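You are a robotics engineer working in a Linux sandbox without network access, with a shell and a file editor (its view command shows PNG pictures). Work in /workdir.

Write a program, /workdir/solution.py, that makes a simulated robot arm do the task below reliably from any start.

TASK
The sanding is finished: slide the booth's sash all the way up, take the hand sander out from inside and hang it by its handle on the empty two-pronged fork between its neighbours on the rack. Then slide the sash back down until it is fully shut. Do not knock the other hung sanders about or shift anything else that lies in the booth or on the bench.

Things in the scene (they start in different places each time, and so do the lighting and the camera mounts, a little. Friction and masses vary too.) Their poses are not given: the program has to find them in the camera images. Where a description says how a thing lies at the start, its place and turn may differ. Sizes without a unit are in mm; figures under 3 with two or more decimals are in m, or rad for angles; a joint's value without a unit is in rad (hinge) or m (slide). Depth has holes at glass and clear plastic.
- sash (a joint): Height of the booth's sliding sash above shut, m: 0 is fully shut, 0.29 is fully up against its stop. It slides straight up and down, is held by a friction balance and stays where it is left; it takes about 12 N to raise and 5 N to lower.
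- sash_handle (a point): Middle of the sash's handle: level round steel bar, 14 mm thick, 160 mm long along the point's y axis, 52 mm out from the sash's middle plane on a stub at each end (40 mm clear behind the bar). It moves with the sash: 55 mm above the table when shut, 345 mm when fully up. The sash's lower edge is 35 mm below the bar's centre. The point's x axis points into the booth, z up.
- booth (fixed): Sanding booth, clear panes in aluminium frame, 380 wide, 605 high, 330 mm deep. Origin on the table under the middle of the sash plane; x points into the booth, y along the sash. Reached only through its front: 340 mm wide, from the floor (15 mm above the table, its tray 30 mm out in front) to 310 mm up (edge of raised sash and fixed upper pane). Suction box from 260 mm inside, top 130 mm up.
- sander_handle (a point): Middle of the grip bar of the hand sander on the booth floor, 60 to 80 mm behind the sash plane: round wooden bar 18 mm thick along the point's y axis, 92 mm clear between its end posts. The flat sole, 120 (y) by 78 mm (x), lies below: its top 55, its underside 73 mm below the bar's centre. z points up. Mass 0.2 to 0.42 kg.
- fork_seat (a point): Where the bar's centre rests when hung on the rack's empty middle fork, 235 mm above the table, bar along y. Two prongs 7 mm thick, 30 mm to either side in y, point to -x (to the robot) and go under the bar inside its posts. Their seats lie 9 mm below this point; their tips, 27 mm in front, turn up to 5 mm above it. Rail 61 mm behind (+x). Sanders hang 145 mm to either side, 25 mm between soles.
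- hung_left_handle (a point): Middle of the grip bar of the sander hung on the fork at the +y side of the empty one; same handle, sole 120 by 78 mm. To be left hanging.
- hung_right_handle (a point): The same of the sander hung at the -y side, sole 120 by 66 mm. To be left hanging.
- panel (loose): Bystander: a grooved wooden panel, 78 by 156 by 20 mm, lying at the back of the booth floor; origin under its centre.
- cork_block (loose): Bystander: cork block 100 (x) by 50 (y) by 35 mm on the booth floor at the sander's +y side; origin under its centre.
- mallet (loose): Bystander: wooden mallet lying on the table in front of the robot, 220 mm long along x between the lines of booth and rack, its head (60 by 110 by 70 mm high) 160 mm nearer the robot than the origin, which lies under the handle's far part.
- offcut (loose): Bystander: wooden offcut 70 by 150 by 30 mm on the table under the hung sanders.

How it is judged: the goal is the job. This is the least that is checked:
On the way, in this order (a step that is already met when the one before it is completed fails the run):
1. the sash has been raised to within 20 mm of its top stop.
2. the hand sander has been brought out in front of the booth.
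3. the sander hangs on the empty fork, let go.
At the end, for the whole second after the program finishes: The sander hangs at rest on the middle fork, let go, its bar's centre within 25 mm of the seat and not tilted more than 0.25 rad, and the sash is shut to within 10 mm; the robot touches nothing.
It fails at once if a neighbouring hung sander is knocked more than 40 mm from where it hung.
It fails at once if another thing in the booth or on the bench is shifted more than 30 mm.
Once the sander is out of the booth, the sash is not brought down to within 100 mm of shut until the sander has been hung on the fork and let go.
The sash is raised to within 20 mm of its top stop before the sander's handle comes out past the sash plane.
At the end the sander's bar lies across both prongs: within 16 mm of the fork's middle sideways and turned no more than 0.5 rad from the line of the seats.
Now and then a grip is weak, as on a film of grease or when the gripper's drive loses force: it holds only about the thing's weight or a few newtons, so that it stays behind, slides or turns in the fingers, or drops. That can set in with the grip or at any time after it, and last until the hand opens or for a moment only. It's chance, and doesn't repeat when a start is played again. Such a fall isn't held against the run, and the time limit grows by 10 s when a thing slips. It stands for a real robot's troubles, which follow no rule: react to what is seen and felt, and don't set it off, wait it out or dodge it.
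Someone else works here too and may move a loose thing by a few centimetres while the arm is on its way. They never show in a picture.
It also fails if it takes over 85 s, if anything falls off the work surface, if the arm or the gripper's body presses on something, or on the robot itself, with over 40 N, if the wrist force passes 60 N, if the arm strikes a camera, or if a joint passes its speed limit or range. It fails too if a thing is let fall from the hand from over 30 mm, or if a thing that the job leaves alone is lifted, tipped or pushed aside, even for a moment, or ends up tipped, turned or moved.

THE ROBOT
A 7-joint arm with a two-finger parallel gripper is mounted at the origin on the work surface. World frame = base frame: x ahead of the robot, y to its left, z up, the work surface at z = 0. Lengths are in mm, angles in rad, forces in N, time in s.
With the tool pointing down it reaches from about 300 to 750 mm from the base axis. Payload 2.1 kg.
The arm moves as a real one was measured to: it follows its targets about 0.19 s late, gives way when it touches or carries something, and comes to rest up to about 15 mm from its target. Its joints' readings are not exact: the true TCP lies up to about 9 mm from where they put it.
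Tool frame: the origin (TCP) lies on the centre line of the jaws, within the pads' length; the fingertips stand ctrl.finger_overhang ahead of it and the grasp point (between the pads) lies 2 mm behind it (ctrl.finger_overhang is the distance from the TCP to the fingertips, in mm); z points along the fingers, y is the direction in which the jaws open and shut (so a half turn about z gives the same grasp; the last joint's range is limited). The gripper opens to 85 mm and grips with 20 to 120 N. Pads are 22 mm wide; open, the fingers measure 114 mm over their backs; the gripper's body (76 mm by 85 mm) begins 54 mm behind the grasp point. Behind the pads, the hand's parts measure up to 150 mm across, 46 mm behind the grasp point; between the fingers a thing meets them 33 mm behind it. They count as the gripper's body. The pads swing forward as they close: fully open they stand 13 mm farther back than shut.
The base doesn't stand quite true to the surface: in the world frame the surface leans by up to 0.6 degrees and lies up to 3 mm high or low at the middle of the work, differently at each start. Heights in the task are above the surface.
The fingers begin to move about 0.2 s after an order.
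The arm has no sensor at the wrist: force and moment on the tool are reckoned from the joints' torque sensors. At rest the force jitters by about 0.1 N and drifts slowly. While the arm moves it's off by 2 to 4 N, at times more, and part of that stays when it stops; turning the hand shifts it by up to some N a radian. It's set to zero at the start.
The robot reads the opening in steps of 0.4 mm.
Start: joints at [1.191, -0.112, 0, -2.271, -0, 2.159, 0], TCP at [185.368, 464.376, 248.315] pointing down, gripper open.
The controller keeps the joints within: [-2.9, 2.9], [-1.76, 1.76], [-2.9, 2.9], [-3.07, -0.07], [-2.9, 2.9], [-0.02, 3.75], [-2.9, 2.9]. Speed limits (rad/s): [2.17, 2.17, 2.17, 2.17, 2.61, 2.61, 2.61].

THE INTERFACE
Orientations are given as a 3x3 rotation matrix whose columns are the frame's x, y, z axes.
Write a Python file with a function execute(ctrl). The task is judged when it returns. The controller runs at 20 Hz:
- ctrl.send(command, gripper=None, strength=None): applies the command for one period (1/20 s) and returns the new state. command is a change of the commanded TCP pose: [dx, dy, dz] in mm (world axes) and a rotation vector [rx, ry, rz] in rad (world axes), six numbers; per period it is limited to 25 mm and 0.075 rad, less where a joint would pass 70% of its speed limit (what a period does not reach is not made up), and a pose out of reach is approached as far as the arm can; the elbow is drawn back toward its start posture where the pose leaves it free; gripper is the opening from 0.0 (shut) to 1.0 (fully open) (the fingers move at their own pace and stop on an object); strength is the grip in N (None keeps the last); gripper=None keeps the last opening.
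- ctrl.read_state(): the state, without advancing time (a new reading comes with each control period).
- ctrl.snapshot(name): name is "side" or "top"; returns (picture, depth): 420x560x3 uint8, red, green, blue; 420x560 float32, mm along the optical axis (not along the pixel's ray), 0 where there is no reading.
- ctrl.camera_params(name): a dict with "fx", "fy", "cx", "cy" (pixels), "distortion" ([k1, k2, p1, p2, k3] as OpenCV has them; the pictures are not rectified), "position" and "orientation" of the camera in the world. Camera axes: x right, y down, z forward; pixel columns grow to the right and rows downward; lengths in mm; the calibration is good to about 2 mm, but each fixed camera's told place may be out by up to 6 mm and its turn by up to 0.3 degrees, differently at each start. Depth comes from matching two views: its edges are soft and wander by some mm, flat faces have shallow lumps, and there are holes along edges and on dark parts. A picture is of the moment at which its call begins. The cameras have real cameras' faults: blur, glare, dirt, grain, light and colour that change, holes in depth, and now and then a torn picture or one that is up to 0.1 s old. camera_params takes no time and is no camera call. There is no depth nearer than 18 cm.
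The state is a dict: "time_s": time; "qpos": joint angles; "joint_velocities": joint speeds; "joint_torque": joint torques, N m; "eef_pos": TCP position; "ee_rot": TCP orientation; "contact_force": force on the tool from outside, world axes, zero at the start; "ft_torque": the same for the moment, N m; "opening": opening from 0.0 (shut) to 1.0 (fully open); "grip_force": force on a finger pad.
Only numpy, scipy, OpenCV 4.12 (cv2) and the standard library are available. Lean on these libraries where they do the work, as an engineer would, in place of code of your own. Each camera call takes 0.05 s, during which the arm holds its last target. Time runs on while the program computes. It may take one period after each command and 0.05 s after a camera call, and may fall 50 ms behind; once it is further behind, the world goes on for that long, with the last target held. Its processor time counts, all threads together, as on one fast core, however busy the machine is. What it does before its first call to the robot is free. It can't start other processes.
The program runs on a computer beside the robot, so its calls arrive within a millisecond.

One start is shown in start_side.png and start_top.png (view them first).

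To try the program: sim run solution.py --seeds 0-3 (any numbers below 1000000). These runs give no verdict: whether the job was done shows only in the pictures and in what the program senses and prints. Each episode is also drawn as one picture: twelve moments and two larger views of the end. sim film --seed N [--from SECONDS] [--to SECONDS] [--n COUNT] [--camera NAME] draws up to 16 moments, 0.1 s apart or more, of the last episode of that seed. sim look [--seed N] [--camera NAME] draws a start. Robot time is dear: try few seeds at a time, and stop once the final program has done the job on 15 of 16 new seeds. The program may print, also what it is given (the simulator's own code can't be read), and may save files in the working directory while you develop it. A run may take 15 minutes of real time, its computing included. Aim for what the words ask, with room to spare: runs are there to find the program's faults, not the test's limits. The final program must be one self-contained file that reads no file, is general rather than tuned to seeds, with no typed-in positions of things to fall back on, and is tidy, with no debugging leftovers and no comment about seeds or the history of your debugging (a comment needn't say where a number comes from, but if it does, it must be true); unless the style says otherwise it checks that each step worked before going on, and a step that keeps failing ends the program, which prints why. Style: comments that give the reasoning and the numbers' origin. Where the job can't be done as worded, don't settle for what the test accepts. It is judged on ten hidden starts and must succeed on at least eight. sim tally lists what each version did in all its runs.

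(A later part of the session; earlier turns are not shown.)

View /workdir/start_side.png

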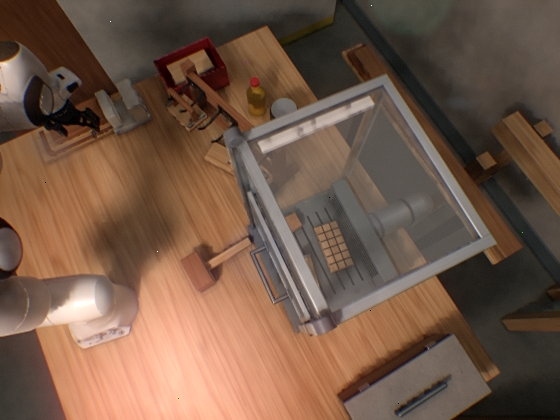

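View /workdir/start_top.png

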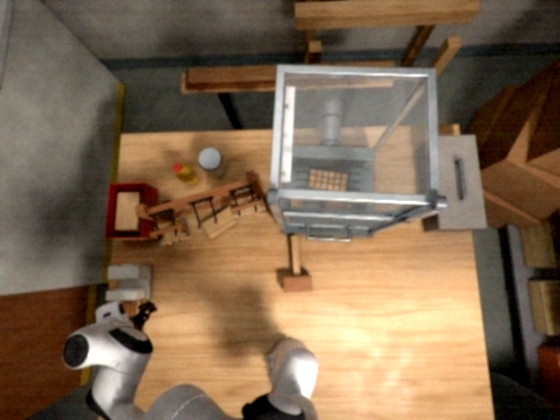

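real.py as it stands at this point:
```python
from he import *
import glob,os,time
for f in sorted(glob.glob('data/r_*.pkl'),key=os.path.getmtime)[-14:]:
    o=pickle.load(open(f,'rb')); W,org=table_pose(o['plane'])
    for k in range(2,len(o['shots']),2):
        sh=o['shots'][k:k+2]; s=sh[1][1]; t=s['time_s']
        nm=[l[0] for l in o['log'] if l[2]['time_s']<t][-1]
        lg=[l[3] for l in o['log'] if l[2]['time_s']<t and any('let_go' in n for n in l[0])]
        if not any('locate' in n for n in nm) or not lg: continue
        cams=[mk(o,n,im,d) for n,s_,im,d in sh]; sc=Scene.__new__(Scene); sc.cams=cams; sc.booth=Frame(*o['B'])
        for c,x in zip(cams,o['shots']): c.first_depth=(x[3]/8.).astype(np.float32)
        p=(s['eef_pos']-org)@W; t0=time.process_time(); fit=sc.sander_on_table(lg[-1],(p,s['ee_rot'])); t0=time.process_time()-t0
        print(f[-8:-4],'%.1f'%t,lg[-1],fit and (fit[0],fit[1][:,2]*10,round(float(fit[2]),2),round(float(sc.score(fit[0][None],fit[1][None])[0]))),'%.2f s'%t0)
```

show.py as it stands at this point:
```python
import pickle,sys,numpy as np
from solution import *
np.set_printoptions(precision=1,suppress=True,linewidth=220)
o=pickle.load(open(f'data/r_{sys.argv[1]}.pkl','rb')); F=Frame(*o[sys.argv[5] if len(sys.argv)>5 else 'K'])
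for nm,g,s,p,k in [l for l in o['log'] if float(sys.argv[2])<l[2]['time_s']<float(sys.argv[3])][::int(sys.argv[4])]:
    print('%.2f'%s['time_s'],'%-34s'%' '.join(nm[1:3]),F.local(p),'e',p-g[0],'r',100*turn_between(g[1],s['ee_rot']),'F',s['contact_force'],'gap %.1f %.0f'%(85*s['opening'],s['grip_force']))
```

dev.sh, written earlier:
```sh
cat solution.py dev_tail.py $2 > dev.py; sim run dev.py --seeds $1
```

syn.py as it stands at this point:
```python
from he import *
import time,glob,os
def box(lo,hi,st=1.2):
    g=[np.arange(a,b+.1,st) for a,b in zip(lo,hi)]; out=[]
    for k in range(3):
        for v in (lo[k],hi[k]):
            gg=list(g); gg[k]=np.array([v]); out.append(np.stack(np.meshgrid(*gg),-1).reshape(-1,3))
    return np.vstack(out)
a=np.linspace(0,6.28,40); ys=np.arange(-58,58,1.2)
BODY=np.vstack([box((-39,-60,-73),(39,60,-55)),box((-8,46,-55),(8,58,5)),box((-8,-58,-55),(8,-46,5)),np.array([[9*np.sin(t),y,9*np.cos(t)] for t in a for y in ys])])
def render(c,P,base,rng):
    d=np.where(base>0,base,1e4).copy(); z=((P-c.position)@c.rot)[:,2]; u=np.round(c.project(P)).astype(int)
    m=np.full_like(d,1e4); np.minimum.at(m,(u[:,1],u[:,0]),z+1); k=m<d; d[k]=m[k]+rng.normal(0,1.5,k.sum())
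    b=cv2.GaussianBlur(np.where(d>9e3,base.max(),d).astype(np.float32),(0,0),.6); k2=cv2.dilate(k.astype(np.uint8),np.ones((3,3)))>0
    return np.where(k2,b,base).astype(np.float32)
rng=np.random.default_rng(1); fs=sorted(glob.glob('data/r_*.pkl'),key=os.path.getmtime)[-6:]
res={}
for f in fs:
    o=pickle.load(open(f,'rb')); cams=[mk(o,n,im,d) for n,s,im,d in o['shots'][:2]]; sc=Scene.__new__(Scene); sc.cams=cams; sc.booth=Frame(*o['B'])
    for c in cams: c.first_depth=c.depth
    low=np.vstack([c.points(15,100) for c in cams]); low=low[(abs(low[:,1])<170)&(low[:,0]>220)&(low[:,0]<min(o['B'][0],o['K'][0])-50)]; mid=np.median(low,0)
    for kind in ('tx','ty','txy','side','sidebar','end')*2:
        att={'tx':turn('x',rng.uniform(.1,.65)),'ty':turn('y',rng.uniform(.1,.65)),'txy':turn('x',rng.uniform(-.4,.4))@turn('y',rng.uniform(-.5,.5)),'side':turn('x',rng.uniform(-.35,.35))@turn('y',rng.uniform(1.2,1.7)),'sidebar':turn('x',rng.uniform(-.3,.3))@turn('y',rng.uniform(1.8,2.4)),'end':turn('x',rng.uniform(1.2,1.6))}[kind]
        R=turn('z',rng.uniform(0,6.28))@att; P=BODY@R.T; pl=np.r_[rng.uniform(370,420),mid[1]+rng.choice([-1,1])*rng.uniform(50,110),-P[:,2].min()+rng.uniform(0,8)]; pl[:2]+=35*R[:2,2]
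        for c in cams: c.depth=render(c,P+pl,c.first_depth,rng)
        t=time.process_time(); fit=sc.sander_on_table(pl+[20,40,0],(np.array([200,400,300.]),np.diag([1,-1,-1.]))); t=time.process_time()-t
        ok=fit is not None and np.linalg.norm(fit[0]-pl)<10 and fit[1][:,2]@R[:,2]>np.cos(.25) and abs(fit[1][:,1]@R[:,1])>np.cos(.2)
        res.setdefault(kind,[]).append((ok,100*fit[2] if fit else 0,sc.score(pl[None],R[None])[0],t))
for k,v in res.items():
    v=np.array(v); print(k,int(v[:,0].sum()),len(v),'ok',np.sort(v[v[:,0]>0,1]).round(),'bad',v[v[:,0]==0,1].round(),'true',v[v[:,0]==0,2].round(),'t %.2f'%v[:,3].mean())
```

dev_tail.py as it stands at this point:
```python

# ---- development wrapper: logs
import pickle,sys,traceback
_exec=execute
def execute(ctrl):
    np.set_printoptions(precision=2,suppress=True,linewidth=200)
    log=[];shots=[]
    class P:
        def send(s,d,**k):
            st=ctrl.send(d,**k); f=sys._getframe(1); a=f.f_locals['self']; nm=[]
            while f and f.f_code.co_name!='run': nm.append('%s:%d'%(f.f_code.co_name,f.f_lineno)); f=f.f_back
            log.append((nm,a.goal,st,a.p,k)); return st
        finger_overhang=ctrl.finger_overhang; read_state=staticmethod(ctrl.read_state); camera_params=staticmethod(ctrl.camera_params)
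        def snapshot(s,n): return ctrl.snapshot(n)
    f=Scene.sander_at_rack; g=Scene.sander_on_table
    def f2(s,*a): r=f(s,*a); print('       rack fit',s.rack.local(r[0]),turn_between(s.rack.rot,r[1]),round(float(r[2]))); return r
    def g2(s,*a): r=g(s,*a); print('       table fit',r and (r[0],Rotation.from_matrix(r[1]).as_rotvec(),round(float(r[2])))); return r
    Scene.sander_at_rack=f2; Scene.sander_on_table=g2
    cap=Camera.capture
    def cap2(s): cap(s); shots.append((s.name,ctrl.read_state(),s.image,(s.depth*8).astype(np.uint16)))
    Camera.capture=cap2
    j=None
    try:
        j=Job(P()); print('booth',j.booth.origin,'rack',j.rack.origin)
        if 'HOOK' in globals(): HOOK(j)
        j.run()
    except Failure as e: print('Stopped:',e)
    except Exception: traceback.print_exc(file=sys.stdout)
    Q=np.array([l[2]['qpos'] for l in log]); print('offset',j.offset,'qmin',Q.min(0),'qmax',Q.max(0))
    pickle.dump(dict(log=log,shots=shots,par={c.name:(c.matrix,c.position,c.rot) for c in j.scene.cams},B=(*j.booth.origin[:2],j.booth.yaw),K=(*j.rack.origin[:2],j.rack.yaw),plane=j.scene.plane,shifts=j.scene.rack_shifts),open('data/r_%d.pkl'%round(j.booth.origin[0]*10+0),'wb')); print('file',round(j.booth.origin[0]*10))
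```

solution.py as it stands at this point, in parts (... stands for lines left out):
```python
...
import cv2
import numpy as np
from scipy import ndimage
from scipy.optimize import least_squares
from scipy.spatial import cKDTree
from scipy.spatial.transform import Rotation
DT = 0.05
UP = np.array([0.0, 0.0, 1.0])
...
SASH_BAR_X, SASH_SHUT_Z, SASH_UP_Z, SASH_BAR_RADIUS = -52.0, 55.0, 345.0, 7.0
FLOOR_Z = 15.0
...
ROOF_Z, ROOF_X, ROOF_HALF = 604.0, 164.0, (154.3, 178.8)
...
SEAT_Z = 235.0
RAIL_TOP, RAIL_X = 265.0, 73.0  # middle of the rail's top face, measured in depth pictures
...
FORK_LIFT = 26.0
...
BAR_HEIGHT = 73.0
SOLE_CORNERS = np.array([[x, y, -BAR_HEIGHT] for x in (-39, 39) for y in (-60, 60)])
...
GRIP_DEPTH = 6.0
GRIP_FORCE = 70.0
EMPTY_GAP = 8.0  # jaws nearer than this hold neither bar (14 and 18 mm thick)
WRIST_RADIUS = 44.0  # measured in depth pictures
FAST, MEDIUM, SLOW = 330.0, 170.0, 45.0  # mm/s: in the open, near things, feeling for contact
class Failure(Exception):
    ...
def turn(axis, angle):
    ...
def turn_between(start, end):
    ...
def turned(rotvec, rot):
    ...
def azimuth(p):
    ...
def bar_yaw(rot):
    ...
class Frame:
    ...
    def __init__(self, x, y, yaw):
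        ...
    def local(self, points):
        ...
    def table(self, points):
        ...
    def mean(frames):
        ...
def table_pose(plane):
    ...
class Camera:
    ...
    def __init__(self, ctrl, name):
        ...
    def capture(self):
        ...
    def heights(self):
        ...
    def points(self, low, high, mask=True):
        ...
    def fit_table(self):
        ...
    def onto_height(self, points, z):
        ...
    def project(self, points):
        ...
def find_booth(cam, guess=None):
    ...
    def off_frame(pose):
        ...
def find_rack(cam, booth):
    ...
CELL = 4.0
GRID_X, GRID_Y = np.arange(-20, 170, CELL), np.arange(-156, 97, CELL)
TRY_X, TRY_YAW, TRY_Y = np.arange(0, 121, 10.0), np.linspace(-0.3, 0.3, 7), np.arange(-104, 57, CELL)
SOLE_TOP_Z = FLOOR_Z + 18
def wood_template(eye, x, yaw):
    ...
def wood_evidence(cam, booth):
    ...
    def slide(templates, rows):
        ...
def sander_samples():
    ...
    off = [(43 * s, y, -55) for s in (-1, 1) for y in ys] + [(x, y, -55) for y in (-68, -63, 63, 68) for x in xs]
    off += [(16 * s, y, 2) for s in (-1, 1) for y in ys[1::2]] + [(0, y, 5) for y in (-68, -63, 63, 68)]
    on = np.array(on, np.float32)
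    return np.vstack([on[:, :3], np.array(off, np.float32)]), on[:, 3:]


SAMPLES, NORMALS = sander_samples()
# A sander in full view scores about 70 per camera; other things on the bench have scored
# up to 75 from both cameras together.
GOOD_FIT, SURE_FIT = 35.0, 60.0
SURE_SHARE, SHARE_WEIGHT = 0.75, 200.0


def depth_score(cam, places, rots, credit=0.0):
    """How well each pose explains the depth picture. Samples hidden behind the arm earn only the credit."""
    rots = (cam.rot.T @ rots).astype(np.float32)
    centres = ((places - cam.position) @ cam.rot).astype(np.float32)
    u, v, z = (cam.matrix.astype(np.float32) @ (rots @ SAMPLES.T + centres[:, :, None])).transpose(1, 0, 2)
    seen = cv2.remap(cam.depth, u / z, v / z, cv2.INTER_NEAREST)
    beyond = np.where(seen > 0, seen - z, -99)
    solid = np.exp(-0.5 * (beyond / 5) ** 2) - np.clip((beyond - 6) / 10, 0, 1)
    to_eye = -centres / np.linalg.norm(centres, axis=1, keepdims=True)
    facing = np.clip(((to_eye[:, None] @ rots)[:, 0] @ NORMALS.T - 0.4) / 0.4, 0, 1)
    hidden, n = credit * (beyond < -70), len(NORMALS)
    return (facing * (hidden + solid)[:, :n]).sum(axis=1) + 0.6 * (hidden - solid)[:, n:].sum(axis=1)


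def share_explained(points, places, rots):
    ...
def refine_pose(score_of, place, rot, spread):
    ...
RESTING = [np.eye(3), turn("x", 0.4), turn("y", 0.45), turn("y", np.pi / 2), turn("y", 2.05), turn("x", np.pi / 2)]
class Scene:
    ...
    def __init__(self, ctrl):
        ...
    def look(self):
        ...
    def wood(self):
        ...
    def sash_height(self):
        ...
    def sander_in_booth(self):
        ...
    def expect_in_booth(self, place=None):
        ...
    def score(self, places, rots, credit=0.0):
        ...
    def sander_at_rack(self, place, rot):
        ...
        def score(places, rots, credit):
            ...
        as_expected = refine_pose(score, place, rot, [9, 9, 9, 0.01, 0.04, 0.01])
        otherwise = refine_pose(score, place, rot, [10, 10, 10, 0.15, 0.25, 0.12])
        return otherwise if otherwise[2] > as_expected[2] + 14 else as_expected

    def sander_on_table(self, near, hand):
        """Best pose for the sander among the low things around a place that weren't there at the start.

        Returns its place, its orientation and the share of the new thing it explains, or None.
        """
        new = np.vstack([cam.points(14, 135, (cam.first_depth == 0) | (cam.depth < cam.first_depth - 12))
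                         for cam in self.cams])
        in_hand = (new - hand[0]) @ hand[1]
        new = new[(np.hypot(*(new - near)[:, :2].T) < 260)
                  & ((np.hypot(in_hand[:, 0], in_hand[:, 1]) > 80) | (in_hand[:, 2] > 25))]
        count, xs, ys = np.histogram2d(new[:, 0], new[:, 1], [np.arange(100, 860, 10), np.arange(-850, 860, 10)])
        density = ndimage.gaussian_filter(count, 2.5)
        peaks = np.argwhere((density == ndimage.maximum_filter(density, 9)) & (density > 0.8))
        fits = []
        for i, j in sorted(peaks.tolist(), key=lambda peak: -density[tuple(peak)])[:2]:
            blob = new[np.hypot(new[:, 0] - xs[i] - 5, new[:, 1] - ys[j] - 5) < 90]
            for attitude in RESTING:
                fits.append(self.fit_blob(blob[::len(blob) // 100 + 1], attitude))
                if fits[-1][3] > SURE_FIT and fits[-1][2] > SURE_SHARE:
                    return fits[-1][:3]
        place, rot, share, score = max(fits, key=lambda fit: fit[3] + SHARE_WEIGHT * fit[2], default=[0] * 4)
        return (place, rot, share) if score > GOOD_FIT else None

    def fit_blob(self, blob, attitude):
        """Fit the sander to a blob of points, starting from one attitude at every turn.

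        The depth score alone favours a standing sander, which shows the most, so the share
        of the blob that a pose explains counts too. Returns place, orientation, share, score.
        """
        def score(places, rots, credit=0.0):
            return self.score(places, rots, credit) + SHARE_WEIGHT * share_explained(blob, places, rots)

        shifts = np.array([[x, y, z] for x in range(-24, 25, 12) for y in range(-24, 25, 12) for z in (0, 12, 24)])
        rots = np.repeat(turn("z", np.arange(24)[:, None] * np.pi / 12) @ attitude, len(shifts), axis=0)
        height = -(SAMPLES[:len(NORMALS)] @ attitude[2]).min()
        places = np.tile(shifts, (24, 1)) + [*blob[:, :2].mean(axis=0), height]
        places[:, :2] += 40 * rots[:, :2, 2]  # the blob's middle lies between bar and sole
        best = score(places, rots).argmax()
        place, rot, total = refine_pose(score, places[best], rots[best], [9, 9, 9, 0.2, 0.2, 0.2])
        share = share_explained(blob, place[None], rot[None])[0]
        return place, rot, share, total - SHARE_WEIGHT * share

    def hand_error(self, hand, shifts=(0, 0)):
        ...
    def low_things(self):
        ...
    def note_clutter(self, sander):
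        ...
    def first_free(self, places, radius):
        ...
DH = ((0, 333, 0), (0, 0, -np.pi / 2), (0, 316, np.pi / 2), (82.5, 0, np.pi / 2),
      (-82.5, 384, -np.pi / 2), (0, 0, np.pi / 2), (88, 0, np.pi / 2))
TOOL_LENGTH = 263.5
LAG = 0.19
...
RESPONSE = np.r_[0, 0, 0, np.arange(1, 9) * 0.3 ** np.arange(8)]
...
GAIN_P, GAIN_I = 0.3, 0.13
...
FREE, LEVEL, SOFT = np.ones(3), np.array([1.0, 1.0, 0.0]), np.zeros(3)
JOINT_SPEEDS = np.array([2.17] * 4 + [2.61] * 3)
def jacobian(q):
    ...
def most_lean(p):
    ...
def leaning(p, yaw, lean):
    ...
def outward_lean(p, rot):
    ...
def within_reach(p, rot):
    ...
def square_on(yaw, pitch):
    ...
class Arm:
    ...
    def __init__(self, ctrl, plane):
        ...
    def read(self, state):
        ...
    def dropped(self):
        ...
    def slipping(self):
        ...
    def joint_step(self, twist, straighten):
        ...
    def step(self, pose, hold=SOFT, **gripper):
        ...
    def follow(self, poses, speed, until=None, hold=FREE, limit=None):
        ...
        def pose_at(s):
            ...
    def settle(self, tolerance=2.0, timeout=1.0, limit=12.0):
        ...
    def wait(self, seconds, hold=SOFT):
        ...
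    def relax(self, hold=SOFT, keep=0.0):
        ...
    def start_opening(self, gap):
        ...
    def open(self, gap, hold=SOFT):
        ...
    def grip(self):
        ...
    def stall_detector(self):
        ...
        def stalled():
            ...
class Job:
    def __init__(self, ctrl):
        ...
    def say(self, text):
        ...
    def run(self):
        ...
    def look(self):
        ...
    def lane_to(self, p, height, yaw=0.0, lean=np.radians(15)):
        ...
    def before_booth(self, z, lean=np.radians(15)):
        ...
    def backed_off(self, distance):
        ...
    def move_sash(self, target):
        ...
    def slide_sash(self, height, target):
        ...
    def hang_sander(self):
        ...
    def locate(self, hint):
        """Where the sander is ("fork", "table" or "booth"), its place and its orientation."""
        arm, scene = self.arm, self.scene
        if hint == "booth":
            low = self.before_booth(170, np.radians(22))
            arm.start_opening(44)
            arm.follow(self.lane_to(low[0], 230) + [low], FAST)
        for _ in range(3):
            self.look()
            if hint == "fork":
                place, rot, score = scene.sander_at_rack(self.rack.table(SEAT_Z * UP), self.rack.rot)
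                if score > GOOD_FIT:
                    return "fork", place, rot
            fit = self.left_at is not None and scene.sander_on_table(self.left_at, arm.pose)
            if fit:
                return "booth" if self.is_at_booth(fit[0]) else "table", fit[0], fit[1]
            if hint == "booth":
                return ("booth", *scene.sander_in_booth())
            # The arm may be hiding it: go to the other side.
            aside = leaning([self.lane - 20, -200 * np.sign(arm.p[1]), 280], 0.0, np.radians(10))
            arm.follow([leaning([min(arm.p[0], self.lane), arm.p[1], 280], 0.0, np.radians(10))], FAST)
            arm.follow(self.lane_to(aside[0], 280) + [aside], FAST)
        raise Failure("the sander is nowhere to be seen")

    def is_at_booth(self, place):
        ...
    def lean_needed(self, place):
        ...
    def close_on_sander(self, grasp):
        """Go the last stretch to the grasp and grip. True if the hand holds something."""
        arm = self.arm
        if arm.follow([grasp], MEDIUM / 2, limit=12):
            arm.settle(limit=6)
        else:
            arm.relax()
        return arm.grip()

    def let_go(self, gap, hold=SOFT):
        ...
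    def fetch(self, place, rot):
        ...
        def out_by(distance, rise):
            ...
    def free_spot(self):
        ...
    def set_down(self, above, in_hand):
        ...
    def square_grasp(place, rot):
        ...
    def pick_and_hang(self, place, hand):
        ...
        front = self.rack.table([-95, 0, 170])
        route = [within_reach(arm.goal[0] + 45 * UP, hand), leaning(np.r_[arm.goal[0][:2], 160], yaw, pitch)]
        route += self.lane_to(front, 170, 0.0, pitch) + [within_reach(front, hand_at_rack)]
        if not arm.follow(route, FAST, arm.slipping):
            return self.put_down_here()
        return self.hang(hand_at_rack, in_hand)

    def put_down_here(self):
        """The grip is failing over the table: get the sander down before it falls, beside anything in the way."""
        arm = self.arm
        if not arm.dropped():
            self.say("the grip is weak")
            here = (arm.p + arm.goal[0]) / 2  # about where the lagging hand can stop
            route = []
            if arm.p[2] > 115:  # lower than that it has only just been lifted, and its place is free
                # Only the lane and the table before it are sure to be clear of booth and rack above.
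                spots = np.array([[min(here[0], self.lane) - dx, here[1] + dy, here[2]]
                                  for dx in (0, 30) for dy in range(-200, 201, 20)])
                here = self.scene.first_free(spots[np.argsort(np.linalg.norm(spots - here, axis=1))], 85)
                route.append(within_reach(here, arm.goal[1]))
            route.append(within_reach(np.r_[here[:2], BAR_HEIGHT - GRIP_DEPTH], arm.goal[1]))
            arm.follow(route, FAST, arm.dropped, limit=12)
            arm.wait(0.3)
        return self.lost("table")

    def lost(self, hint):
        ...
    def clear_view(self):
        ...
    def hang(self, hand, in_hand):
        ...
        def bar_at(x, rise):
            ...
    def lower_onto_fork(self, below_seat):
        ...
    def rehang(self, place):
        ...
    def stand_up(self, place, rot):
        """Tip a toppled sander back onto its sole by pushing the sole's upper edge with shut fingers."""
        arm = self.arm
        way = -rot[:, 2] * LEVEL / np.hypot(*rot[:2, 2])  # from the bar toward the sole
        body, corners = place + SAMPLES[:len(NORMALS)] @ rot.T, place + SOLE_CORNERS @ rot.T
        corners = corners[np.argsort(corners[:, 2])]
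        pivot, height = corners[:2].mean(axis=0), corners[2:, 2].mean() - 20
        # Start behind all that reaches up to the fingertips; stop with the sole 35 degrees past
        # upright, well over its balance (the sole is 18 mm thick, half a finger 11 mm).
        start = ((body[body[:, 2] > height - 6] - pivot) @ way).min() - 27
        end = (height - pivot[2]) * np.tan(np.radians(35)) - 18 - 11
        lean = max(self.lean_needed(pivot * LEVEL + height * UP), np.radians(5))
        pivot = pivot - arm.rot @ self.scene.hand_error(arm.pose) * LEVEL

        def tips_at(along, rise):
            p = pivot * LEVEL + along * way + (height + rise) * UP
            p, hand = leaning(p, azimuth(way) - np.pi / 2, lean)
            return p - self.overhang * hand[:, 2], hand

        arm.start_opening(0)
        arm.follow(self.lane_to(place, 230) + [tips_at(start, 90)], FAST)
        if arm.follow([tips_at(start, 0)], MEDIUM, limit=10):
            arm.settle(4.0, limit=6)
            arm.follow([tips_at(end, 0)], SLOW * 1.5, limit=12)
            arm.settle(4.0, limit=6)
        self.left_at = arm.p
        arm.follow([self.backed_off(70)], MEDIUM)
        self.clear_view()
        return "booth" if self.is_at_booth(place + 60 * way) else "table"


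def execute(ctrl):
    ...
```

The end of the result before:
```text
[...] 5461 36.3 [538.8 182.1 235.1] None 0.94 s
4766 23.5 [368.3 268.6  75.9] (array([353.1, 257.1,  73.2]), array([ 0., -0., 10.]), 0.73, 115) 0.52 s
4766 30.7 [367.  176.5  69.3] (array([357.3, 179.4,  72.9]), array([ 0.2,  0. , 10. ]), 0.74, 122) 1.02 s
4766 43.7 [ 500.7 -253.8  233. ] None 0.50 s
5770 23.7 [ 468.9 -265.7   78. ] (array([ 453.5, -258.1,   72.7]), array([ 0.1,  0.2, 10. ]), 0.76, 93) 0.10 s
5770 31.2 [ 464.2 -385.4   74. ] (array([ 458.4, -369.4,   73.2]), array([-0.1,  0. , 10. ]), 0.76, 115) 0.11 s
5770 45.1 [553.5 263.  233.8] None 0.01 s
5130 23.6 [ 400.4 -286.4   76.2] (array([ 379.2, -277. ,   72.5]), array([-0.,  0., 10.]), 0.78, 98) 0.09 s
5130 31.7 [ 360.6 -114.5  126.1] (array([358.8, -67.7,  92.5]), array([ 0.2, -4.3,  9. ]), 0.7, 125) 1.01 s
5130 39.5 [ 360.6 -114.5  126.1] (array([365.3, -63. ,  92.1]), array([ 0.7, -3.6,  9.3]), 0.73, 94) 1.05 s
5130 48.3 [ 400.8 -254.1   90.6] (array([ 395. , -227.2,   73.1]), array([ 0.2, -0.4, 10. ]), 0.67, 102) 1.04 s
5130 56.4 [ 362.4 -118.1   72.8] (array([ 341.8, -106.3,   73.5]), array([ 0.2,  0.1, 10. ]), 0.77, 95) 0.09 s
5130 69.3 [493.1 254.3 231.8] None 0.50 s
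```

```bash
cd /workdir && sed -i 's/GOOD_FIT, SURE_FIT = 35.0, 60.0/GOOD_FIT, SURE_FIT = 35.0, 80.0/; s/SURE_SHARE, SHARE_WEIGHT = 0.75/SURE_SHARE, SHARE_WEIGHT = 0.65/; s/if fits\[-1\]\[3\] > SURE_FIT and fits\[-1\]\[2\] > SURE_SHARE:/if fits[-1][3] > SURE_FIT and fits[-1][2] > SURE_SHARE and fits[-1][1][2, 2] > np.cos(0.2):/' solution.py && sed -i "s/^        res.setdefault/        if not ok and fit: print(kind,'true',pl,R[:,2]*10,R[:,1]*10,'fit',fit[0],fit[1][:,2]*10,fit[1][:,1]*10,sc.score(fit[0][None],fit[1][None]),fit[2])\n        res.setdefault/" syn.py && OMP_NUM_THREADS=1 python3 syn.py
```

```text
end true [373.9 -73.4  81.8] [-4.1  8.8  2.5] [ 1.1 -2.3  9.7] fit [ 444.4 -123.1   64.6] [ 9.9 -1.3 -1. ] [ 0.7 -2.5  9.7] [46.3] 0.6522941
tx 12 12 ok [84. 86. 87. 88. 88. 88. 89. 90. 90. 91. 91. 91.] bad [] true [] t 0.46
ty 12 12 ok [85. 85. 87. 88. 88. 89. 90. 90. 91. 91. 91. 92.] bad [] true [] t 0.43
txy 12 12 ok [83. 85. 85. 86. 86. 86. 87. 87. 89. 90. 92. 92.] bad [] true [] t 0.48
side 12 12 ok [81. 81. 84. 85. 87. 87. 88. 88. 88. 89. 90. 93.] bad [] true [] t 0.49
sidebar 12 12 ok [86. 89. 89. 90. 91. 91. 92. 93. 93. 94. 95. 96.] bad [] true [] t 0.50
end 11 12 ok [73. 74. 77. 79. 79. 81. 81. 81. 82. 82. 87.] bad [65.] true [47.] t 0.51
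```

```bash
cd /workdir && python3 - <<'E'
exec(open('ed.py').read())
between("# A sander in full view scores","\n\ndef depth_score",'''# Depth scores, both cameras together, as measured: a standing sander partly behind the hand
# scores 85 to 135; on its end it shows less, about 45 in rendered test pictures.
GOOD_FIT, SURE_FIT = 35.0, 70.0
# Soft edges scatter a quarter of a thing's points: true poses explained 0.67 to 0.81 of them.
GOOD_SHARE, SURE_SHARE = 0.45, 0.62
SHARE_WEIGHT = 200.0  # score for explaining all points
''')
rep("Returns its place, its orientation and the share of the new thing it explains, or None.","Returns its place, its orientation and whether that is sure, or None.")
between("                fits.append(self.fit_blob(","\n    def fit_blob",'''                place, rot, share, score = self.fit_blob(blob[::len(blob) // 100 + 1], attitude)
                sure = score > SURE_FIT and share > SURE_SHARE
                if sure and rot[2, 2] > np.cos(0.15):  # standing flat, as it mostly is: no need to try more
                    return place, rot, sure
                if score > GOOD_FIT and share > GOOD_SHARE:
                    fits.append((score + SHARE_WEIGHT * share, (place, rot, sure)))
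        return max(fits, key=lambda fit: fit[0])[1] if fits else None
''')
rep("        for _ in range(3):\n            self.look()\n            if hint == \"fork\"","        for attempt in range(3):\n            self.look()\n            if hint == \"fork\"")
rep("""            if fit:
                return "booth" if self.is_at_booth(fit[0]) else "table", fit[0], fit[1]
""","""            if fit:
                place, rot, sure = fit
                if sure or attempt > 0:
                    return "booth" if self.is_at_booth(place) else "table", place, rot
""")
rep("""        return arm.grip()

    def let_go""","""        return arm.grip() and arm.gap < 24  # any wider is not the 18 mm bar

    def let_go""")
rep("Go the last stretch to the grasp and grip. True if the hand holds something.","Go the last stretch to the grasp and grip. True if the hand holds the bar.")
rep("""            route.append(within_reach(np.r_[here[:2], BAR_HEIGHT - GRIP_DEPTH], arm.goal[1]))
            arm.follow(route, FAST, arm.dropped, limit=12)
""","""                route.append(within_reach(np.r_[here[:2], BAR_HEIGHT + 20], arm.goal[1]))
            if not route or arm.follow(route, FAST, arm.dropped, limit=12):
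                down = within_reach(np.r_[here[:2], BAR_HEIGHT - GRIP_DEPTH], arm.goal[1])
                arm.follow([down], MEDIUM / 2, arm.dropped, limit=10)
""")
between("        lean = max(self.lean_needed(pivot * LEVEL + height * UP)","        self.left_at = arm.p\n        arm.follow([self.backed_off(70)]",'''        ends = [pivot * LEVEL + along * way + height * UP for along in (start, end)]
        lean = max(np.radians(5), *(self.lean_needed(p) for p in ends))
        shift = arm.rot @ self.scene.hand_error(arm.pose) * LEVEL

        def tips_at(p, back=0.0):
            p, hand = leaning(p - shift, azimuth(way) - np.pi / 2, lean)
            return within_reach(p - (self.overhang + back) * hand[:, 2], hand)

        # Coming in along the fingers keeps the clearance that the lean gives.
        arm.start_opening(0)
        arm.follow(self.lane_to(place, 230) + [tips_at(ends[0], 110)], FAST)
        if arm.follow([tips_at(ends[0])], MEDIUM, limit=10):
            arm.settle(4.0, limit=6)
            arm.follow([tips_at(ends[1])], SLOW * 1.5, limit=12)
            arm.settle(4.0, limit=6)
''')
save()
t=open('dev_tail.py').read().replace("round(float(r[2])))); return r\n    Scene","r[2])); return r\n    Scene"); open('dev_tail.py','w').write(t)
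E
grep -n "table fit" dev_tail.py; OMP_NUM_THREADS=1 python3 syn.py; OMP_NUM_THREADS=1 python3 real.py | cut -c1-140; grep -n "def put_down_here" -A22 solution.py
```

```text
17:    def g2(s,*a): r=g(s,*a); print('       table fit',r and (r[0],Rotation.from_matrix(r[1]).as_rotvec(),r[2])); return r
end true [373.9 -73.4  81.8] [-4.1  8.8  2.5] [ 1.1 -2.3  9.7] fit [ 444.4 -123.1   64.6] [ 9.9 -1.3 -1. ] [ 0.7 -2.5  9.7] [46.3] False
tx 12 12 ok [100. 100. 100. 100. 100. 100. 100. 100. 100. 100. 100. 100.] bad [] true [] t 0.47
ty 12 12 ok [100. 100. 100. 100. 100. 100. 100. 100. 100. 100. 100. 100.] bad [] true [] t 0.51
txy 12 12 ok [100. 100. 100. 100. 100. 100. 100. 100. 100. 100. 100. 100.] bad [] true [] t 0.50
side 12 12 ok [100. 100. 100. 100. 100. 100. 100. 100. 100. 100. 100. 100.] bad [] true [] t 0.50
sidebar 12 12 ok [100. 100. 100. 100. 100. 100. 100. 100. 100. 100. 100. 100.] bad [] true [] t 0.50
end 11 12 ok [0. 0. 0. 0. 0. 0. 0. 0. 0. 0. 0.] bad [0.] true [47.] t 0.51
5667 24.4 [ 473.5 -270.    75.5] (array([ 451.3, -271.1,   74.3]), array([-0.2,  0.1, 10. ]), 1.0, 83) 0.11 s
5667 38.7 [488.7 318.1 238.9] None 0.01 s
5129 23.9 [410.3 272.2  79. ] (array([385.9, 266.7,  73.3]), array([ 0.1,  0.1, 10. ]), 1.0, 97) 0.09 s
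5129 38.4 [ 556.5 -293.3  242. ] None 0.55 s
4723 23.8 [372.5 271.6  72.6] (array([362.6, 261.1,  73.8]), array([ 0.1,  0.1, 10. ]), 1.0, 105) 0.08 s
4723 38.0 [ 478.7 -280.3  238.1] None 0.42 s
5386 24.4 [ 437.2 -264.9   72.4] (array([ 415.6, -258. ,   73. ]), array([-0.1, -0.1, 10. ]), 1.0, 109) 0.09 s
5386 32.1 [ 414.2 -257.3  131.4] (array([ 425.1, -258.1,   73.8]), array([ 0.2, -0.1, 10. ]), 1.0, 132) 0.10 s
5386 46.6 [501.  326.5 241.2] None 0.98 s
5597 22.8 [452.1 262.8  73.6] (array([436.2, 257.7,  73. ]), array([ 0.3,  0.2, 10. ]), 1.0, 89) 0.09 s
5597 35.6 [ 491.1 -259.8  228.5] None 0.49 s
4735 23.9 [ 363.1 -256.7   80.8] (array([ 341.7, -247.9,   72.9]), array([-0.2,  0.1, 10. ]), 1.0, 107) 0.09 s
4735 37.3 [527.2 286.8 232.7] None 0.01 s
4877 24.0 [382.1 255.8  77.4] (array([363.1, 247. ,  72.7]), array([ 0.2,  0.2, 10. ]), 1.0, 107) 0.09 s
4877 37.2 [ 515.8 -296.1  234.7] None 0.48 s
5461 23.9 [ 436.  -252.1   80.5] (array([ 416.6, -246. ,   74.4]), array([-0., -0., 10.]), 1.0, 96) 0.09 s
5461 36.3 [538.8 182.1 235.1] None 0.91 s
4766 23.5 [368.3 268.6  75.9] (array([353.2, 257.1,  73.4]), array([ 0.1, -0. , 10. ]), 1.0, 114) 0.09 s
4766 30.7 [367.  176.5  69.3] (array([357.3, 179.4,  72.9]), array([ 0.2,  0. , 10. ]), 1.0, 122) 0.09 s
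4766 43.7 [ 500.7 -253.8  233. ] None 0.47 s
5770 23.7 [ 468.9 -265.7   78. ] (array([ 453.5, -258.1,   72.7]), array([ 0.1,  0.2, 10. ]), 1.0, 93) 0.09 s
5770 31.2 [ 464.2 -385.4   74. ] (array([ 458.4, -369.4,   73.2]), array([-0.1,  0. , 10. ]), 1.0, 115) 0.09 s
5770 45.1 [553.5 263.  233.8] None 0.01 s
5130 23.6 [ 400.4 -286.4   76.2] (array([ 379.2, -277. ,   72.5]), array([-0.,  0., 10.]), 1.0, 98) 0.09 s
5130 31.7 [ 360.6 -114.5  126.1] (array([358.8, -67.7,  92.5]), array([ 0.2, -4.3,  9. ]), 1.0, 125) 0.92 s
5130 39.5 [ 360.6 -114.5  126.1] (array([365.3, -63. ,  92.1]), array([ 0.7, -3.6,  9.3]), 1.0, 94) 0.92 s
5130 48.3 [ 400.8 -254.1   90.6] (array([ 395.1, -227.1,   73. ]), array([ 0.2, -0.4, 10. ]), 1.0, 100) 0.08 s
5130 56.4 [ 362.4 -118.1   72.8] (array([ 341.8, -106.3,   73.5]), array([ 0.2,  0.1, 10. ]), 1.0, 95) 0.08 s
5130 69.3 [493.1 254.3 231.8] None 0.46 s
991:    def put_down_here(self):
992-        """The grip is failing over the table: get the sander down before it falls, beside anything in the way."""
993-        arm = self.arm
994-        if not arm.dropped():
995-            self.say("the grip is weak")
996-            here = (arm.p + arm.goal[0]) / 2  # about where the lagging hand can stop
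997-            route = []
998-            if arm.p[2] > 115:  # lower than that it has only just been lifted, and its place is free
999-                # Only the lane and the table before it are sure to be clear of booth and rack above.
1000-                spots = np.array([[min(here[0], self.lane) - dx, here[1] + dy, here[2]]
1001-                                  for dx in (0, 30) for dy in range(-200, 201, 20)])
1002-                here = self.scene.first_free(spots[np.argsort(np.linalg.norm(spots - here, axis=1))], 85)
1003-                route.append(within_reach(here, arm.goal[1]))
1004-                route.append(within_reach(np.r_[here[:2], BAR_HEIGHT + 20], arm.goal[1]))
1005-            if not route or arm.follow(route, FAST, arm.dropped, limit=12):
1006-                down = within_reach(np.r_[here[:2], BAR_HEIGHT - GRIP_DEPTH], arm.goal[1])
1007-                arm.follow([down], MEDIUM / 2, arm.dropped, limit=10)
1008-            arm.wait(0.3)
1009-        return self.lost("table")
1010-
1011-    def lost(self, hint):
1012-        """The hand has lost the sander or put it down: open it and get it out of the cameras' way."""
1013-        self.say("the sander is not held")
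```

```bash
cd /workdir && python3 - <<'E'
exec(open('ed.py').read())
between("            route = []\n            if arm.p[2] > 115","            arm.wait(0.3)\n        return self.lost",'''            if arm.p[2] > 115:  # lower than that it has only just been lifted, and its place is free
                # Only the lane and the table before it are sure to be clear of booth and rack above.
                spots = np.array([[min(here[0], self.lane) - dx, here[1] + dy, here[2]]
                                  for dx in (0, 30) for dy in range(-200, 201, 20)])
                here = self.scene.first_free(spots[np.argsort(np.linalg.norm(spots - here, axis=1))], 85)
                route = [within_reach(np.r_[here[:2], z], arm.goal[1]) for z in (here[2], BAR_HEIGHT + 20)]
                if not arm.follow(route, FAST, arm.dropped, limit=12):
                    arm.relax()
                    here = arm.goal[0]
            down = within_reach(np.r_[here[:2], BAR_HEIGHT - GRIP_DEPTH], arm.goal[1])
            arm.follow([down], MEDIUM / 2, arm.dropped, limit=10)
''')
rep("""            if hint == "booth":
                return ("booth", *scene""","""            elif hint == "booth":
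                return ("booth", *scene""")
save()
E
(cat hk.py; cat <<'E'
def HOOK(j):
    if j.side>0: drop_when(j,lambda a,nm:'hang' in nm and 10<a.gap<20 and a.p[2]>250)
    else: drop_when(j,lambda a,nm:'fetch' in nm and 10<a.gap<20 and j.booth.local(a.p)[0]<35)
E
) > h2.py; bash dev.sh 11-12 h2.py
```

```text
seed 11: ran (82.1 s, 0.2 s of it while the program computed)
  peaks (forces smoothed over 0.04 s; joint_speed as a share of its limit): {'wrist_N': 24.9, 'joint_speed': 0.59}
  printed:
    booth [572.95 204.32   0.  ] rack [ 579.47 -247.91    0.  ]
     11.3 s: the sash is 290 mm above shut
     13.0 s: fetching the sander from [640. 174.  88.]
           table fit (array([458.44, 356.62,  73.65]), array([-0.01,  0.  ,  0.17]), np.True_)
     23.3 s: picking the sander up at [458. 357.  74.]
       FORCED DROP at 30.3583 [ 501.94 -250.28  252.64]
     30.9 s: the grip is weak
     32.5 s: the sander is not held
           table fit (array([ 425.09, -252.25,   73.11]), array([ 0.01, -0.01,  1.13]), np.True_)
     35.0 s: picking the sander up at [ 425. -252.   73.]
     39.4 s: the grip is weak
     39.8 s: the sander is not held
           table fit (array([ 422.85, -247.35,   72.72]), array([-0.03,  0.03,  1.13]), np.True_)
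     43.2 s: picking the sander up at [ 423. -247.   73.]
           rack fit [-90.11  -1.55 260.  ] [-0.01  0.01  0.03] 9
     50.8 s: the bar sits [ 0.  6. -6.] mm from the TCP, turned 0.03 rad
     50.8 s: that grip will not do for the fork
           table fit (array([452.84, 252.3 ,  72.83]), array([-0.01,  0.01,  0.04]), np.True_)
     57.9 s: picking the sander up at [453. 252.  73.]
           rack fit [-87.55  10.08 255.58] [ 0.02 -0.06 -0.01] 59
     64.6 s: the bar sits [-11.   1.  -4.] mm from the TCP, turned 0.07 rad
           rack fit [  0.03   3.18 233.79] [-0.   -0.02 -0.01] 120
     70.5 s: the sander hangs [ 0.  3. -1.] mm from the seat
     80.8 s: the sash is -1 mm above shut
    offset [ 8.34 -0.59  4.83] qmin [-0.65 -0.63 -0.59 -2.83 -0.45  2.08 -0.06] qmax [ 1.19  0.54  0.41 -2.01  0.25  3.63  2.45]
    file 5729
seed 12: ran (60.86 s, 0.96 s of it while the program computed)
  peaks (forces smoothed over 0.04 s; joint_speed as a share of its limit): {'wrist_N': 23.51, 'joint_speed': 0.53}
  printed:
    booth [ 513.   -201.34    0.  ] rack [482.92 253.79   0.  ]
     12.0 s: the sash is 290 mm above shut
     13.9 s: fetching the sander from [ 572. -222.   88.]
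       FORCED DROP at 18.625 [ 541.84 -222.11  110.39]
     18.9 s: the sander is not held
           table fit (array([ 451.96, -219.19,   81.08]), array([-0.39, -0.04,  2.95]), np.False_)
           table fit (array([ 451.23, -216.2 ,   80.88]), array([-0.42,  0.01,  2.94]), np.True_)
     26.6 s: fetching the sander from [ 451. -216.   81.]
           table fit (array([ 404.96, -254.75,   73.75]), array([ 0.04, -0.02,  2.86]), np.True_)
     36.7 s: picking the sander up at [ 405. -255.   74.]
           rack fit [-95.79  -2.93 260.09] [ 0.03 -0.01  0.02] 81
     43.7 s: the bar sits [ 3.  7. -8.] mm from the TCP, turned 0.03 rad
           rack fit [  4.99  -1.54 233.88] [ 0.   -0.   -0.01] 117
     49.5 s: the sander hangs [ 5. -2. -1.] mm from the seat
     59.6 s: the sash is -2 mm above shut
    offset [ 8.47 -0.43  4.9 ] qmin [-0.64 -0.86 -0.36 -2.97 -0.36  1.98 -0.  ] qmax [ 1.19  0.45  0.91 -2.27  0.66  3.74  2.3 ]
    file 5130
seed 11 drawn, picture: /workdir/pics/film_50_11.png
seed 12 drawn, picture: /workdir/pics/film_50_12.png
2 run
```

View /workdir/pics/film_50_11.png

```bash
cd /workdir && sim tally | tail -2; python3 show.py 5729 45.5 51.5 4 K; echo; python3 show.py 5130 18.4 22 2 B; sim film --seed 11 --from 45 --to 52.5 --n 16 --camera top
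```

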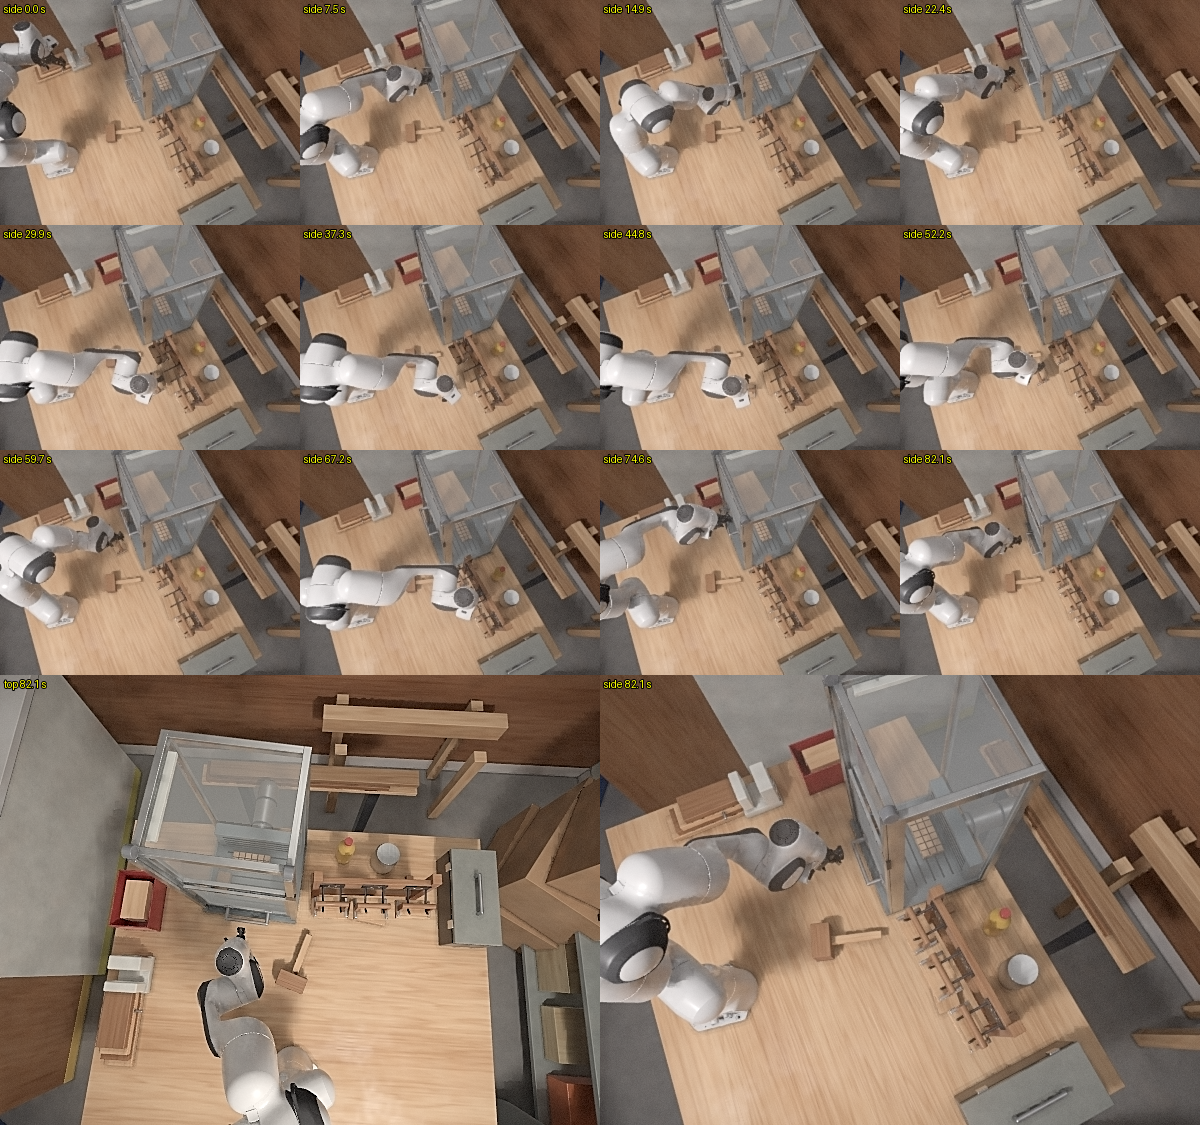

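```text
version 14, dev.py: 2 runs, on seeds 11-12; peak wrist force 25 N, highest fall 123 mm, largest shift of a thing to be left alone 0 mm
The program as it stands hasn't run.
45.55 step:1174 settle:669               [-152.6    4.7  136.1] e [ 0.1 -0.7 17. ] r [-1.  -0.  -2.5] F [-2.2  1.7  0.8] gap 67.9 0
45.75 step:1174 settle:669               [-153.1    5.4  115.4] e [-0.4  0.  -3.7] r [-0.6  1.  -2.2] F [-3.   2.3 -0.3] gap 67.9 0
45.95 step:1174 settle:669               [-152.     5.7  115. ] e [ 0.7  0.4 -4. ] r [-0.7  0.8 -2. ] F [-2.4  2.   0.3] gap 67.9 0
46.15 step:1174 follow:657               [-150.5    5.2  116.4] e [ 2.1 -0.1 12.3] r [-0.8  0.6 -2. ] F [-2.   2.5  0.3] gap 67.9 0
46.35 step:1174 follow:657               [-150.5    5.1  113.9] e [ 2.2 -0.2 26.8] r [-1.   0.2 -2. ] F [-1.6  2.2  1.7] gap 67.9 0
46.55 step:1174 follow:657               [-151.7    5.2   97.7] e [ 1.  -0.1 27.6] r [-1.3  0.2 -2. ] F [-1.4  3.   0.9] gap 67.9 0
46.75 step:1174 settle:669               [-152.9    5.6   76.6] e [-0.3  0.2  8.5] r [-1.2  0.7 -1.9] F [-2.1  3.3  0.3] gap 67.9 0
46.95 step:1174 settle:669               [-154.2    6.3   67. ] e [-1.6  1.  -1.1] r [-1.   1.1 -1.9] F [-2.3  2.9  1.8] gap 67.9 0
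47.15 step:1174 wait:676                 [-153.5    6.1   67.3] e [-0.9  0.7 -0.7] r [-1.1  0.9 -1.9] F [-2.2  2.7  2. ] gap 67.9 0
47.35 step:1174 grip:700                 [-152.9    5.7   67.8] e [-0.3  0.4 -0.3] r [-1.1  0.8 -1.9] F [-2.4  2.2  1.8] gap 47.7 0
47.55 step:1174 grip:700                 [-152.9    5.7   67.8] e [-0.3  0.4 -0.3] r [-1.1  0.8 -1.9] F [-2.9  2.2  4.5] gap 17.5 7
47.75 step:1174 grip:700                 [-153.1    4.3   68.1] e [-0.5 -1.   0. ] r [-1.1  0.7 -2. ] F [-2.5  2.9  0.7] gap 16.0 68
47.95 step:1174 follow:657               [-153.1    4.3   68.1] e [ -0.5  -1.  -22.5] r [-1.1  0.7 -2. ] F [-2.2  3.3 -1.7] gap 16.0 68
48.15 step:1174 follow:657               [-150.3    4.2   73.8] e [  2.3  -1.1 -73.7] r [-1.2  0.3 -1.7] F [-2.   2.9 -5.5] gap 16.0 68
48.35 step:1174 follow:657               [-145.9    3.1  116.4] e [ -2.3  -1.5 -45.2] r [-0.7  0.4 14. ] F [-1.9  2.2  0.6] gap 16.0 68
48.55 step:1174 follow:657               [-140.7    0.3  160.7] e [-8.  -3.5 -2.8] r [-1.7 -1.4 20. ] F [-2.   2.3 -1.1] gap 16.0 68
48.75 step:1174 follow:657               [-136.9    3.7  164.4] e [-15.5   0.7  -1. ] r [-1.5 -1.1 21.1] F [-3.1  3.1 -1.6] gap 16.0 68
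48.95 step:1174 follow:657               [-128.7    3.7  162.6] e [-18.4   1.7  -4.8] r [-1.2 -0.6 21.3] F [-2.   4.5 -2.7] gap 16.0 68
49.15 step:1174 follow:657               [-116.1    0.4  165.4] e [-14.7  -0.7  -3.5] r [-1.  -0.3 17.9] F [-1.   4.  -2.4] gap 16.0 68
49.35 step:1174 follow:657               [-104.7   -0.2  167.7] e [-8.6 -0.6 -2.2] r [-0.9 -0.  11.7] F [-1.3  4.3 -2.6] gap 16.0 68
49.55 step:1174 follow:657               [-97.7  -0.  167.9] e [-3.5 -0.1 -8.8] r [-0.8  0.2  4.2] F [-0.7  4.8 -2.1] gap 16.0 68
49.75 step:1174 follow:657               [-95.   -0.6 171.3] e [ -5.2  -0.8 -43.8] r [-0.4  1.   1.4] F [-2.1  4.3 -3.4] gap 16.0 68
49.95 step:1174 follow:657               [-88.8  -2.9 196. ] e [ -2.8  -3.  -51.6] r [-0.1  1.7  0.9] F [-0.5  4.4 -2.8] gap 16.0 68
50.15 step:1174 settle:669               [-82.4  -3.9 238. ] e [  2.7  -3.8 -17. ] r [-0.5  0.8  0.9] F [0.2 4.5 0.5] gap 16.0 68
50.35 step:1174 settle:669               [-81.8  -2.8 256.6] e [ 3.3 -2.7  1.6] r [-0.7  0.3  0.8] F [ 0.3  4.  -2.6] gap 16.0 68
50.85 step:1174 follow:657               [-83.7  -1.3 254. ] e [ 2.1 -1.2  1.1] r [-0.4  0.8  0.8] F [-0.1  4.  -2.8] gap 16.0 68
51.05 step:1174 follow:657               [-84.5  -0.9 252.9] e [11.2 -0.5 30. ] r [-0.1  1.4  0.8] F [ 0.7  4.1 -0.8] gap 16.0 68
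51.25 step:1174 follow:657               [-92.8   3.3 234.7] e [13.9  3.8 45.2] r [0.3 2.3 0.6] F [ 0.7  4.5 -1.8] gap 16.0 68
51.45 step:1174 follow:657               [-105.     4.6  196.6] e [ 5.8  2.8 16.6] r [ 0.9  3.6 -0.2] F [-0.6  4.3 -3.2] gap 16.0 68

18.43 step:1174 follow:657               [ 67.5 -20.4  96.2] e [ 45.4  -4.8 -22.6] r [ 0.5 -0.4  1.5] F [ 2.8  0.5 -1.5] gap 16.0 68
18.52 step:1174 follow:657               [ 55.7 -20.3 103.1] e [ 50.3  -4.9 -19. ] r [ 1.3 -0.1  1.2] F [ 1.8  0.2 -1.1] gap 16.0 68
18.62 step:1174 follow:657               [ 39.  -19.7 108.2] e [ 50.3  -4.3 -17.3] r [1.9 0.5 1. ] F [ 3.6  1.3 -1.3] gap 16.0 68
18.73 step:1174 follow:657               [ 20.6 -19.  112.5] e [ 48.6  -3.5 -16.5] r [2.3 0.7 0.9] F [ 2.1  1.9 -0.2] gap 16.0 68
18.82 step:1174 follow:657               [  2.  -18.6 116.3] e [ 46.7  -3.1 -16.3] r [2.5 0.9 0.8] F [ 2.2  2.  -0.3] gap 16.0 68
18.93 step:1174 follow:657               [-15.9 -18.6 120.2] e [ 35.8  -2.5 -12.3] r [2.2 0.9 0.6] F [2.1 1.  0.6] gap 29.0 0
19.02 step:1174 follow:657               [-32.7 -18.9 125. ] e [12.4 -1.5  1.7] r [1.7 1.  0.2] F [0.2 0.5 0.9] gap 29.7 0
19.12 step:1174 follow:657               [-44.2 -18.3 129.6] e [-8.9  0.4 20.2] r [1.4 0.6 0.2] F [1.3 3.  2.6] gap 29.7 0
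19.23 step:1174 follow:657               [-46.9 -17.  130.6] e [-21.1   2.5  34.8] r [1.2 0.3 0.3] F [1.5 2.4 2.7] gap 29.7 0
19.32 step:1174 follow:657               [-45.5 -16.6 126.7] e [-26.6   3.3  40.7] r [1.2 0.2 0.4] F [-0.6  2.9  5. ] gap 29.7 2
19.43 step:1174 wait:676                 [-39.8 -16.8 118.9] e [-23.1   2.9  36. ] r [ 0.3 -2.2  0.8] F [-2.4  5.  17. ] gap 16.4 7
19.52 step:1174 wait:676                 [-26.9 -15.6 120.1] e [-10.2   3.5  37.1] r [-0.2 -3.5  1.1] F [2.2 1.4 2.3] gap 1.5 0
19.62 step:1174 follow:657               [-20.6 -15.6 111.7] e [-3.6  2.9 26.6] r [ 0.5 -1.8  0.9] F [2.4 1.2 0.9] gap 0.0 0
19.73 step:1174 follow:657               [-20.3 -15.8  98.1] e [-1.8  1.5  1.8] r [ 1.1 -0.2  0.7] F [ 2.6  0.8 -0.2] gap 0.0 0
19.82 step:1174 follow:657               [-19.6 -16.6  92.3] e [  0.4  -0.5 -15.3] r [ 0.9 -0.6  0.6] F [2.7 1.6 0.8] gap -0.0 0
19.93 step:1174 follow:657               [-18.2 -17.5  95. ] e [  2.3  -2.  -16.8] r [ 0.5 -1.2  0.5] F [1.5 1.6 1. ] gap -0.0 0
20.02 step:1174 open:692                 [-16.  -18.3 100.7] e [  4.5  -2.9 -11. ] r [ 0.2 -1.7  0.5] F [1.8 1.9 1.3] gap -0.0 0
20.12 step:1174 open:692                 [-13.9 -18.6 107.1] e [ 6.5 -3.3 -4.6] r [ 0.1 -2.   0.5] F [2.5 1.3 1.4] gap -0.0 0
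20.23 step:1174 open:692                 [-13.2 -18.4 111.4] e [ 7.3 -3.1 -0.3] r [ 0.  -2.2  0.5] F [3.5 2.5 1.7] gap 13.3 0
20.32 step:1174 open:692                 [-13.6 -18.1 113.1] e [ 6.9 -2.8  1.4] r [ 0.  -2.2  0.5] F [3.3 1.8 1.2] gap 28.2 0
20.43 step:1174 open:692                 [-14.3 -17.8 113.1] e [ 6.2 -2.5  1.4] r [ 0.1 -2.1  0.5] F [2.8 1.9 1.9] gap 43.1 0
20.52 step:1174 open:692                 [-14.6 -17.6 112.9] e [ 5.9 -2.3  1.2] r [-0.  -2.3  0.6] F [4.7 1.7 6.5] gap 57.9 3
20.62 step:1174 follow:657               [-13.1 -17.8 115.9] e [ 8.7 -3.2  2.4] r [-0.3 -2.7  0.6] F [2.6 2.5 0.9] gap 67.9 0
20.73 step:1174 follow:657               [-13.  -18.  116.6] e [15.4 -6.5 -5.3] r [-0.2 -2.6  0.6] F [3.1 1.8 1.9] gap 67.9 1
20.82 step:1174 follow:657               [-13.9 -17.8 116.8] e [ 24.5 -11.  -18.1] r [-0.3 -2.5  0.6] F [ 3.5  0.3 -0.3] gap 67.9 0
20.93 step:1174 follow:657               [-18.2 -16.6 118.3] e [ 30.7 -13.1 -29.1] r [-0.2 -2.4  0.5] F [2.7 2.1 0.6] gap 67.9 0
21.02 step:1174 follow:657               [-25.7 -14.  123.8] e [ 36.   -6.2 -34.3] r [ 0.2 -2.2  0.8] F [2.3 1.  0.3] gap 67.9 0
21.12 step:1174 follow:657               [-35.1 -11.3 133.8] e [ 39.1   0.6 -34.6] r [ 0.4 -1.9  1.1] F [3.1 2.2 0.8] gap 67.9 0
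21.23 step:1174 follow:657               [-46.3 -11.4 146.5] e [ 36.6   3.6 -29.1] r [ 0.3 -1.6  1.1] F [2.  0.7 1.5] gap 67.9 0
21.32 step:1174 follow:657               [-58.4 -13.9 159.8] e [ 27.5   2.7 -18.5] r [ 0.1 -1.4  0.6] F [2.5 1.  2. ] gap 67.9 0
21.43 step:1174 follow:657               [-70.  -16.8 171.2] e [16.9 -0.1 -6.9] r [-0.3 -2.1 -0.2] F [0.9 0.7 1.9] gap 67.9 0
21.52 step:1174 follow:657               [-78.6 -18.1 178.7] e [13.2 -3.1  1.4] r [-1.  -5.4 -1.7] F [2.1 0.6 1.8] gap 67.9 0
21.62 step:1174 follow:657               [-84.6 -16.7 180. ] e [16.2 -5.2  4.3] r [-1.6 -9.4 -3.6] F [0.8 1.  2. ] gap 54.9 0
21.73 step:1174 follow:657               [-90.6 -14.  175.8] e [20.9 -6.6  1.8] r [ -1.6 -11.7  -5.2] F [2.5 1.6 0.8] gap 44.2 0
21.82 step:1174 follow:657               [-99.3 -10.6 169.1] e [22.  -6.9 -3.2] r [ -1.1 -11.6  -5.6] F [2.5 0.9 0.4] gap 43.8 0
21.93 step:1174 follow:657               [-109.3   -7.   165.1] e [19.4 -5.8 -6. ] r [-0.2 -9.7 -5.1] F [ 2.6  2.  -0.5] gap 43.8 0
picture: /workdir/pics/part_3_11.png
```

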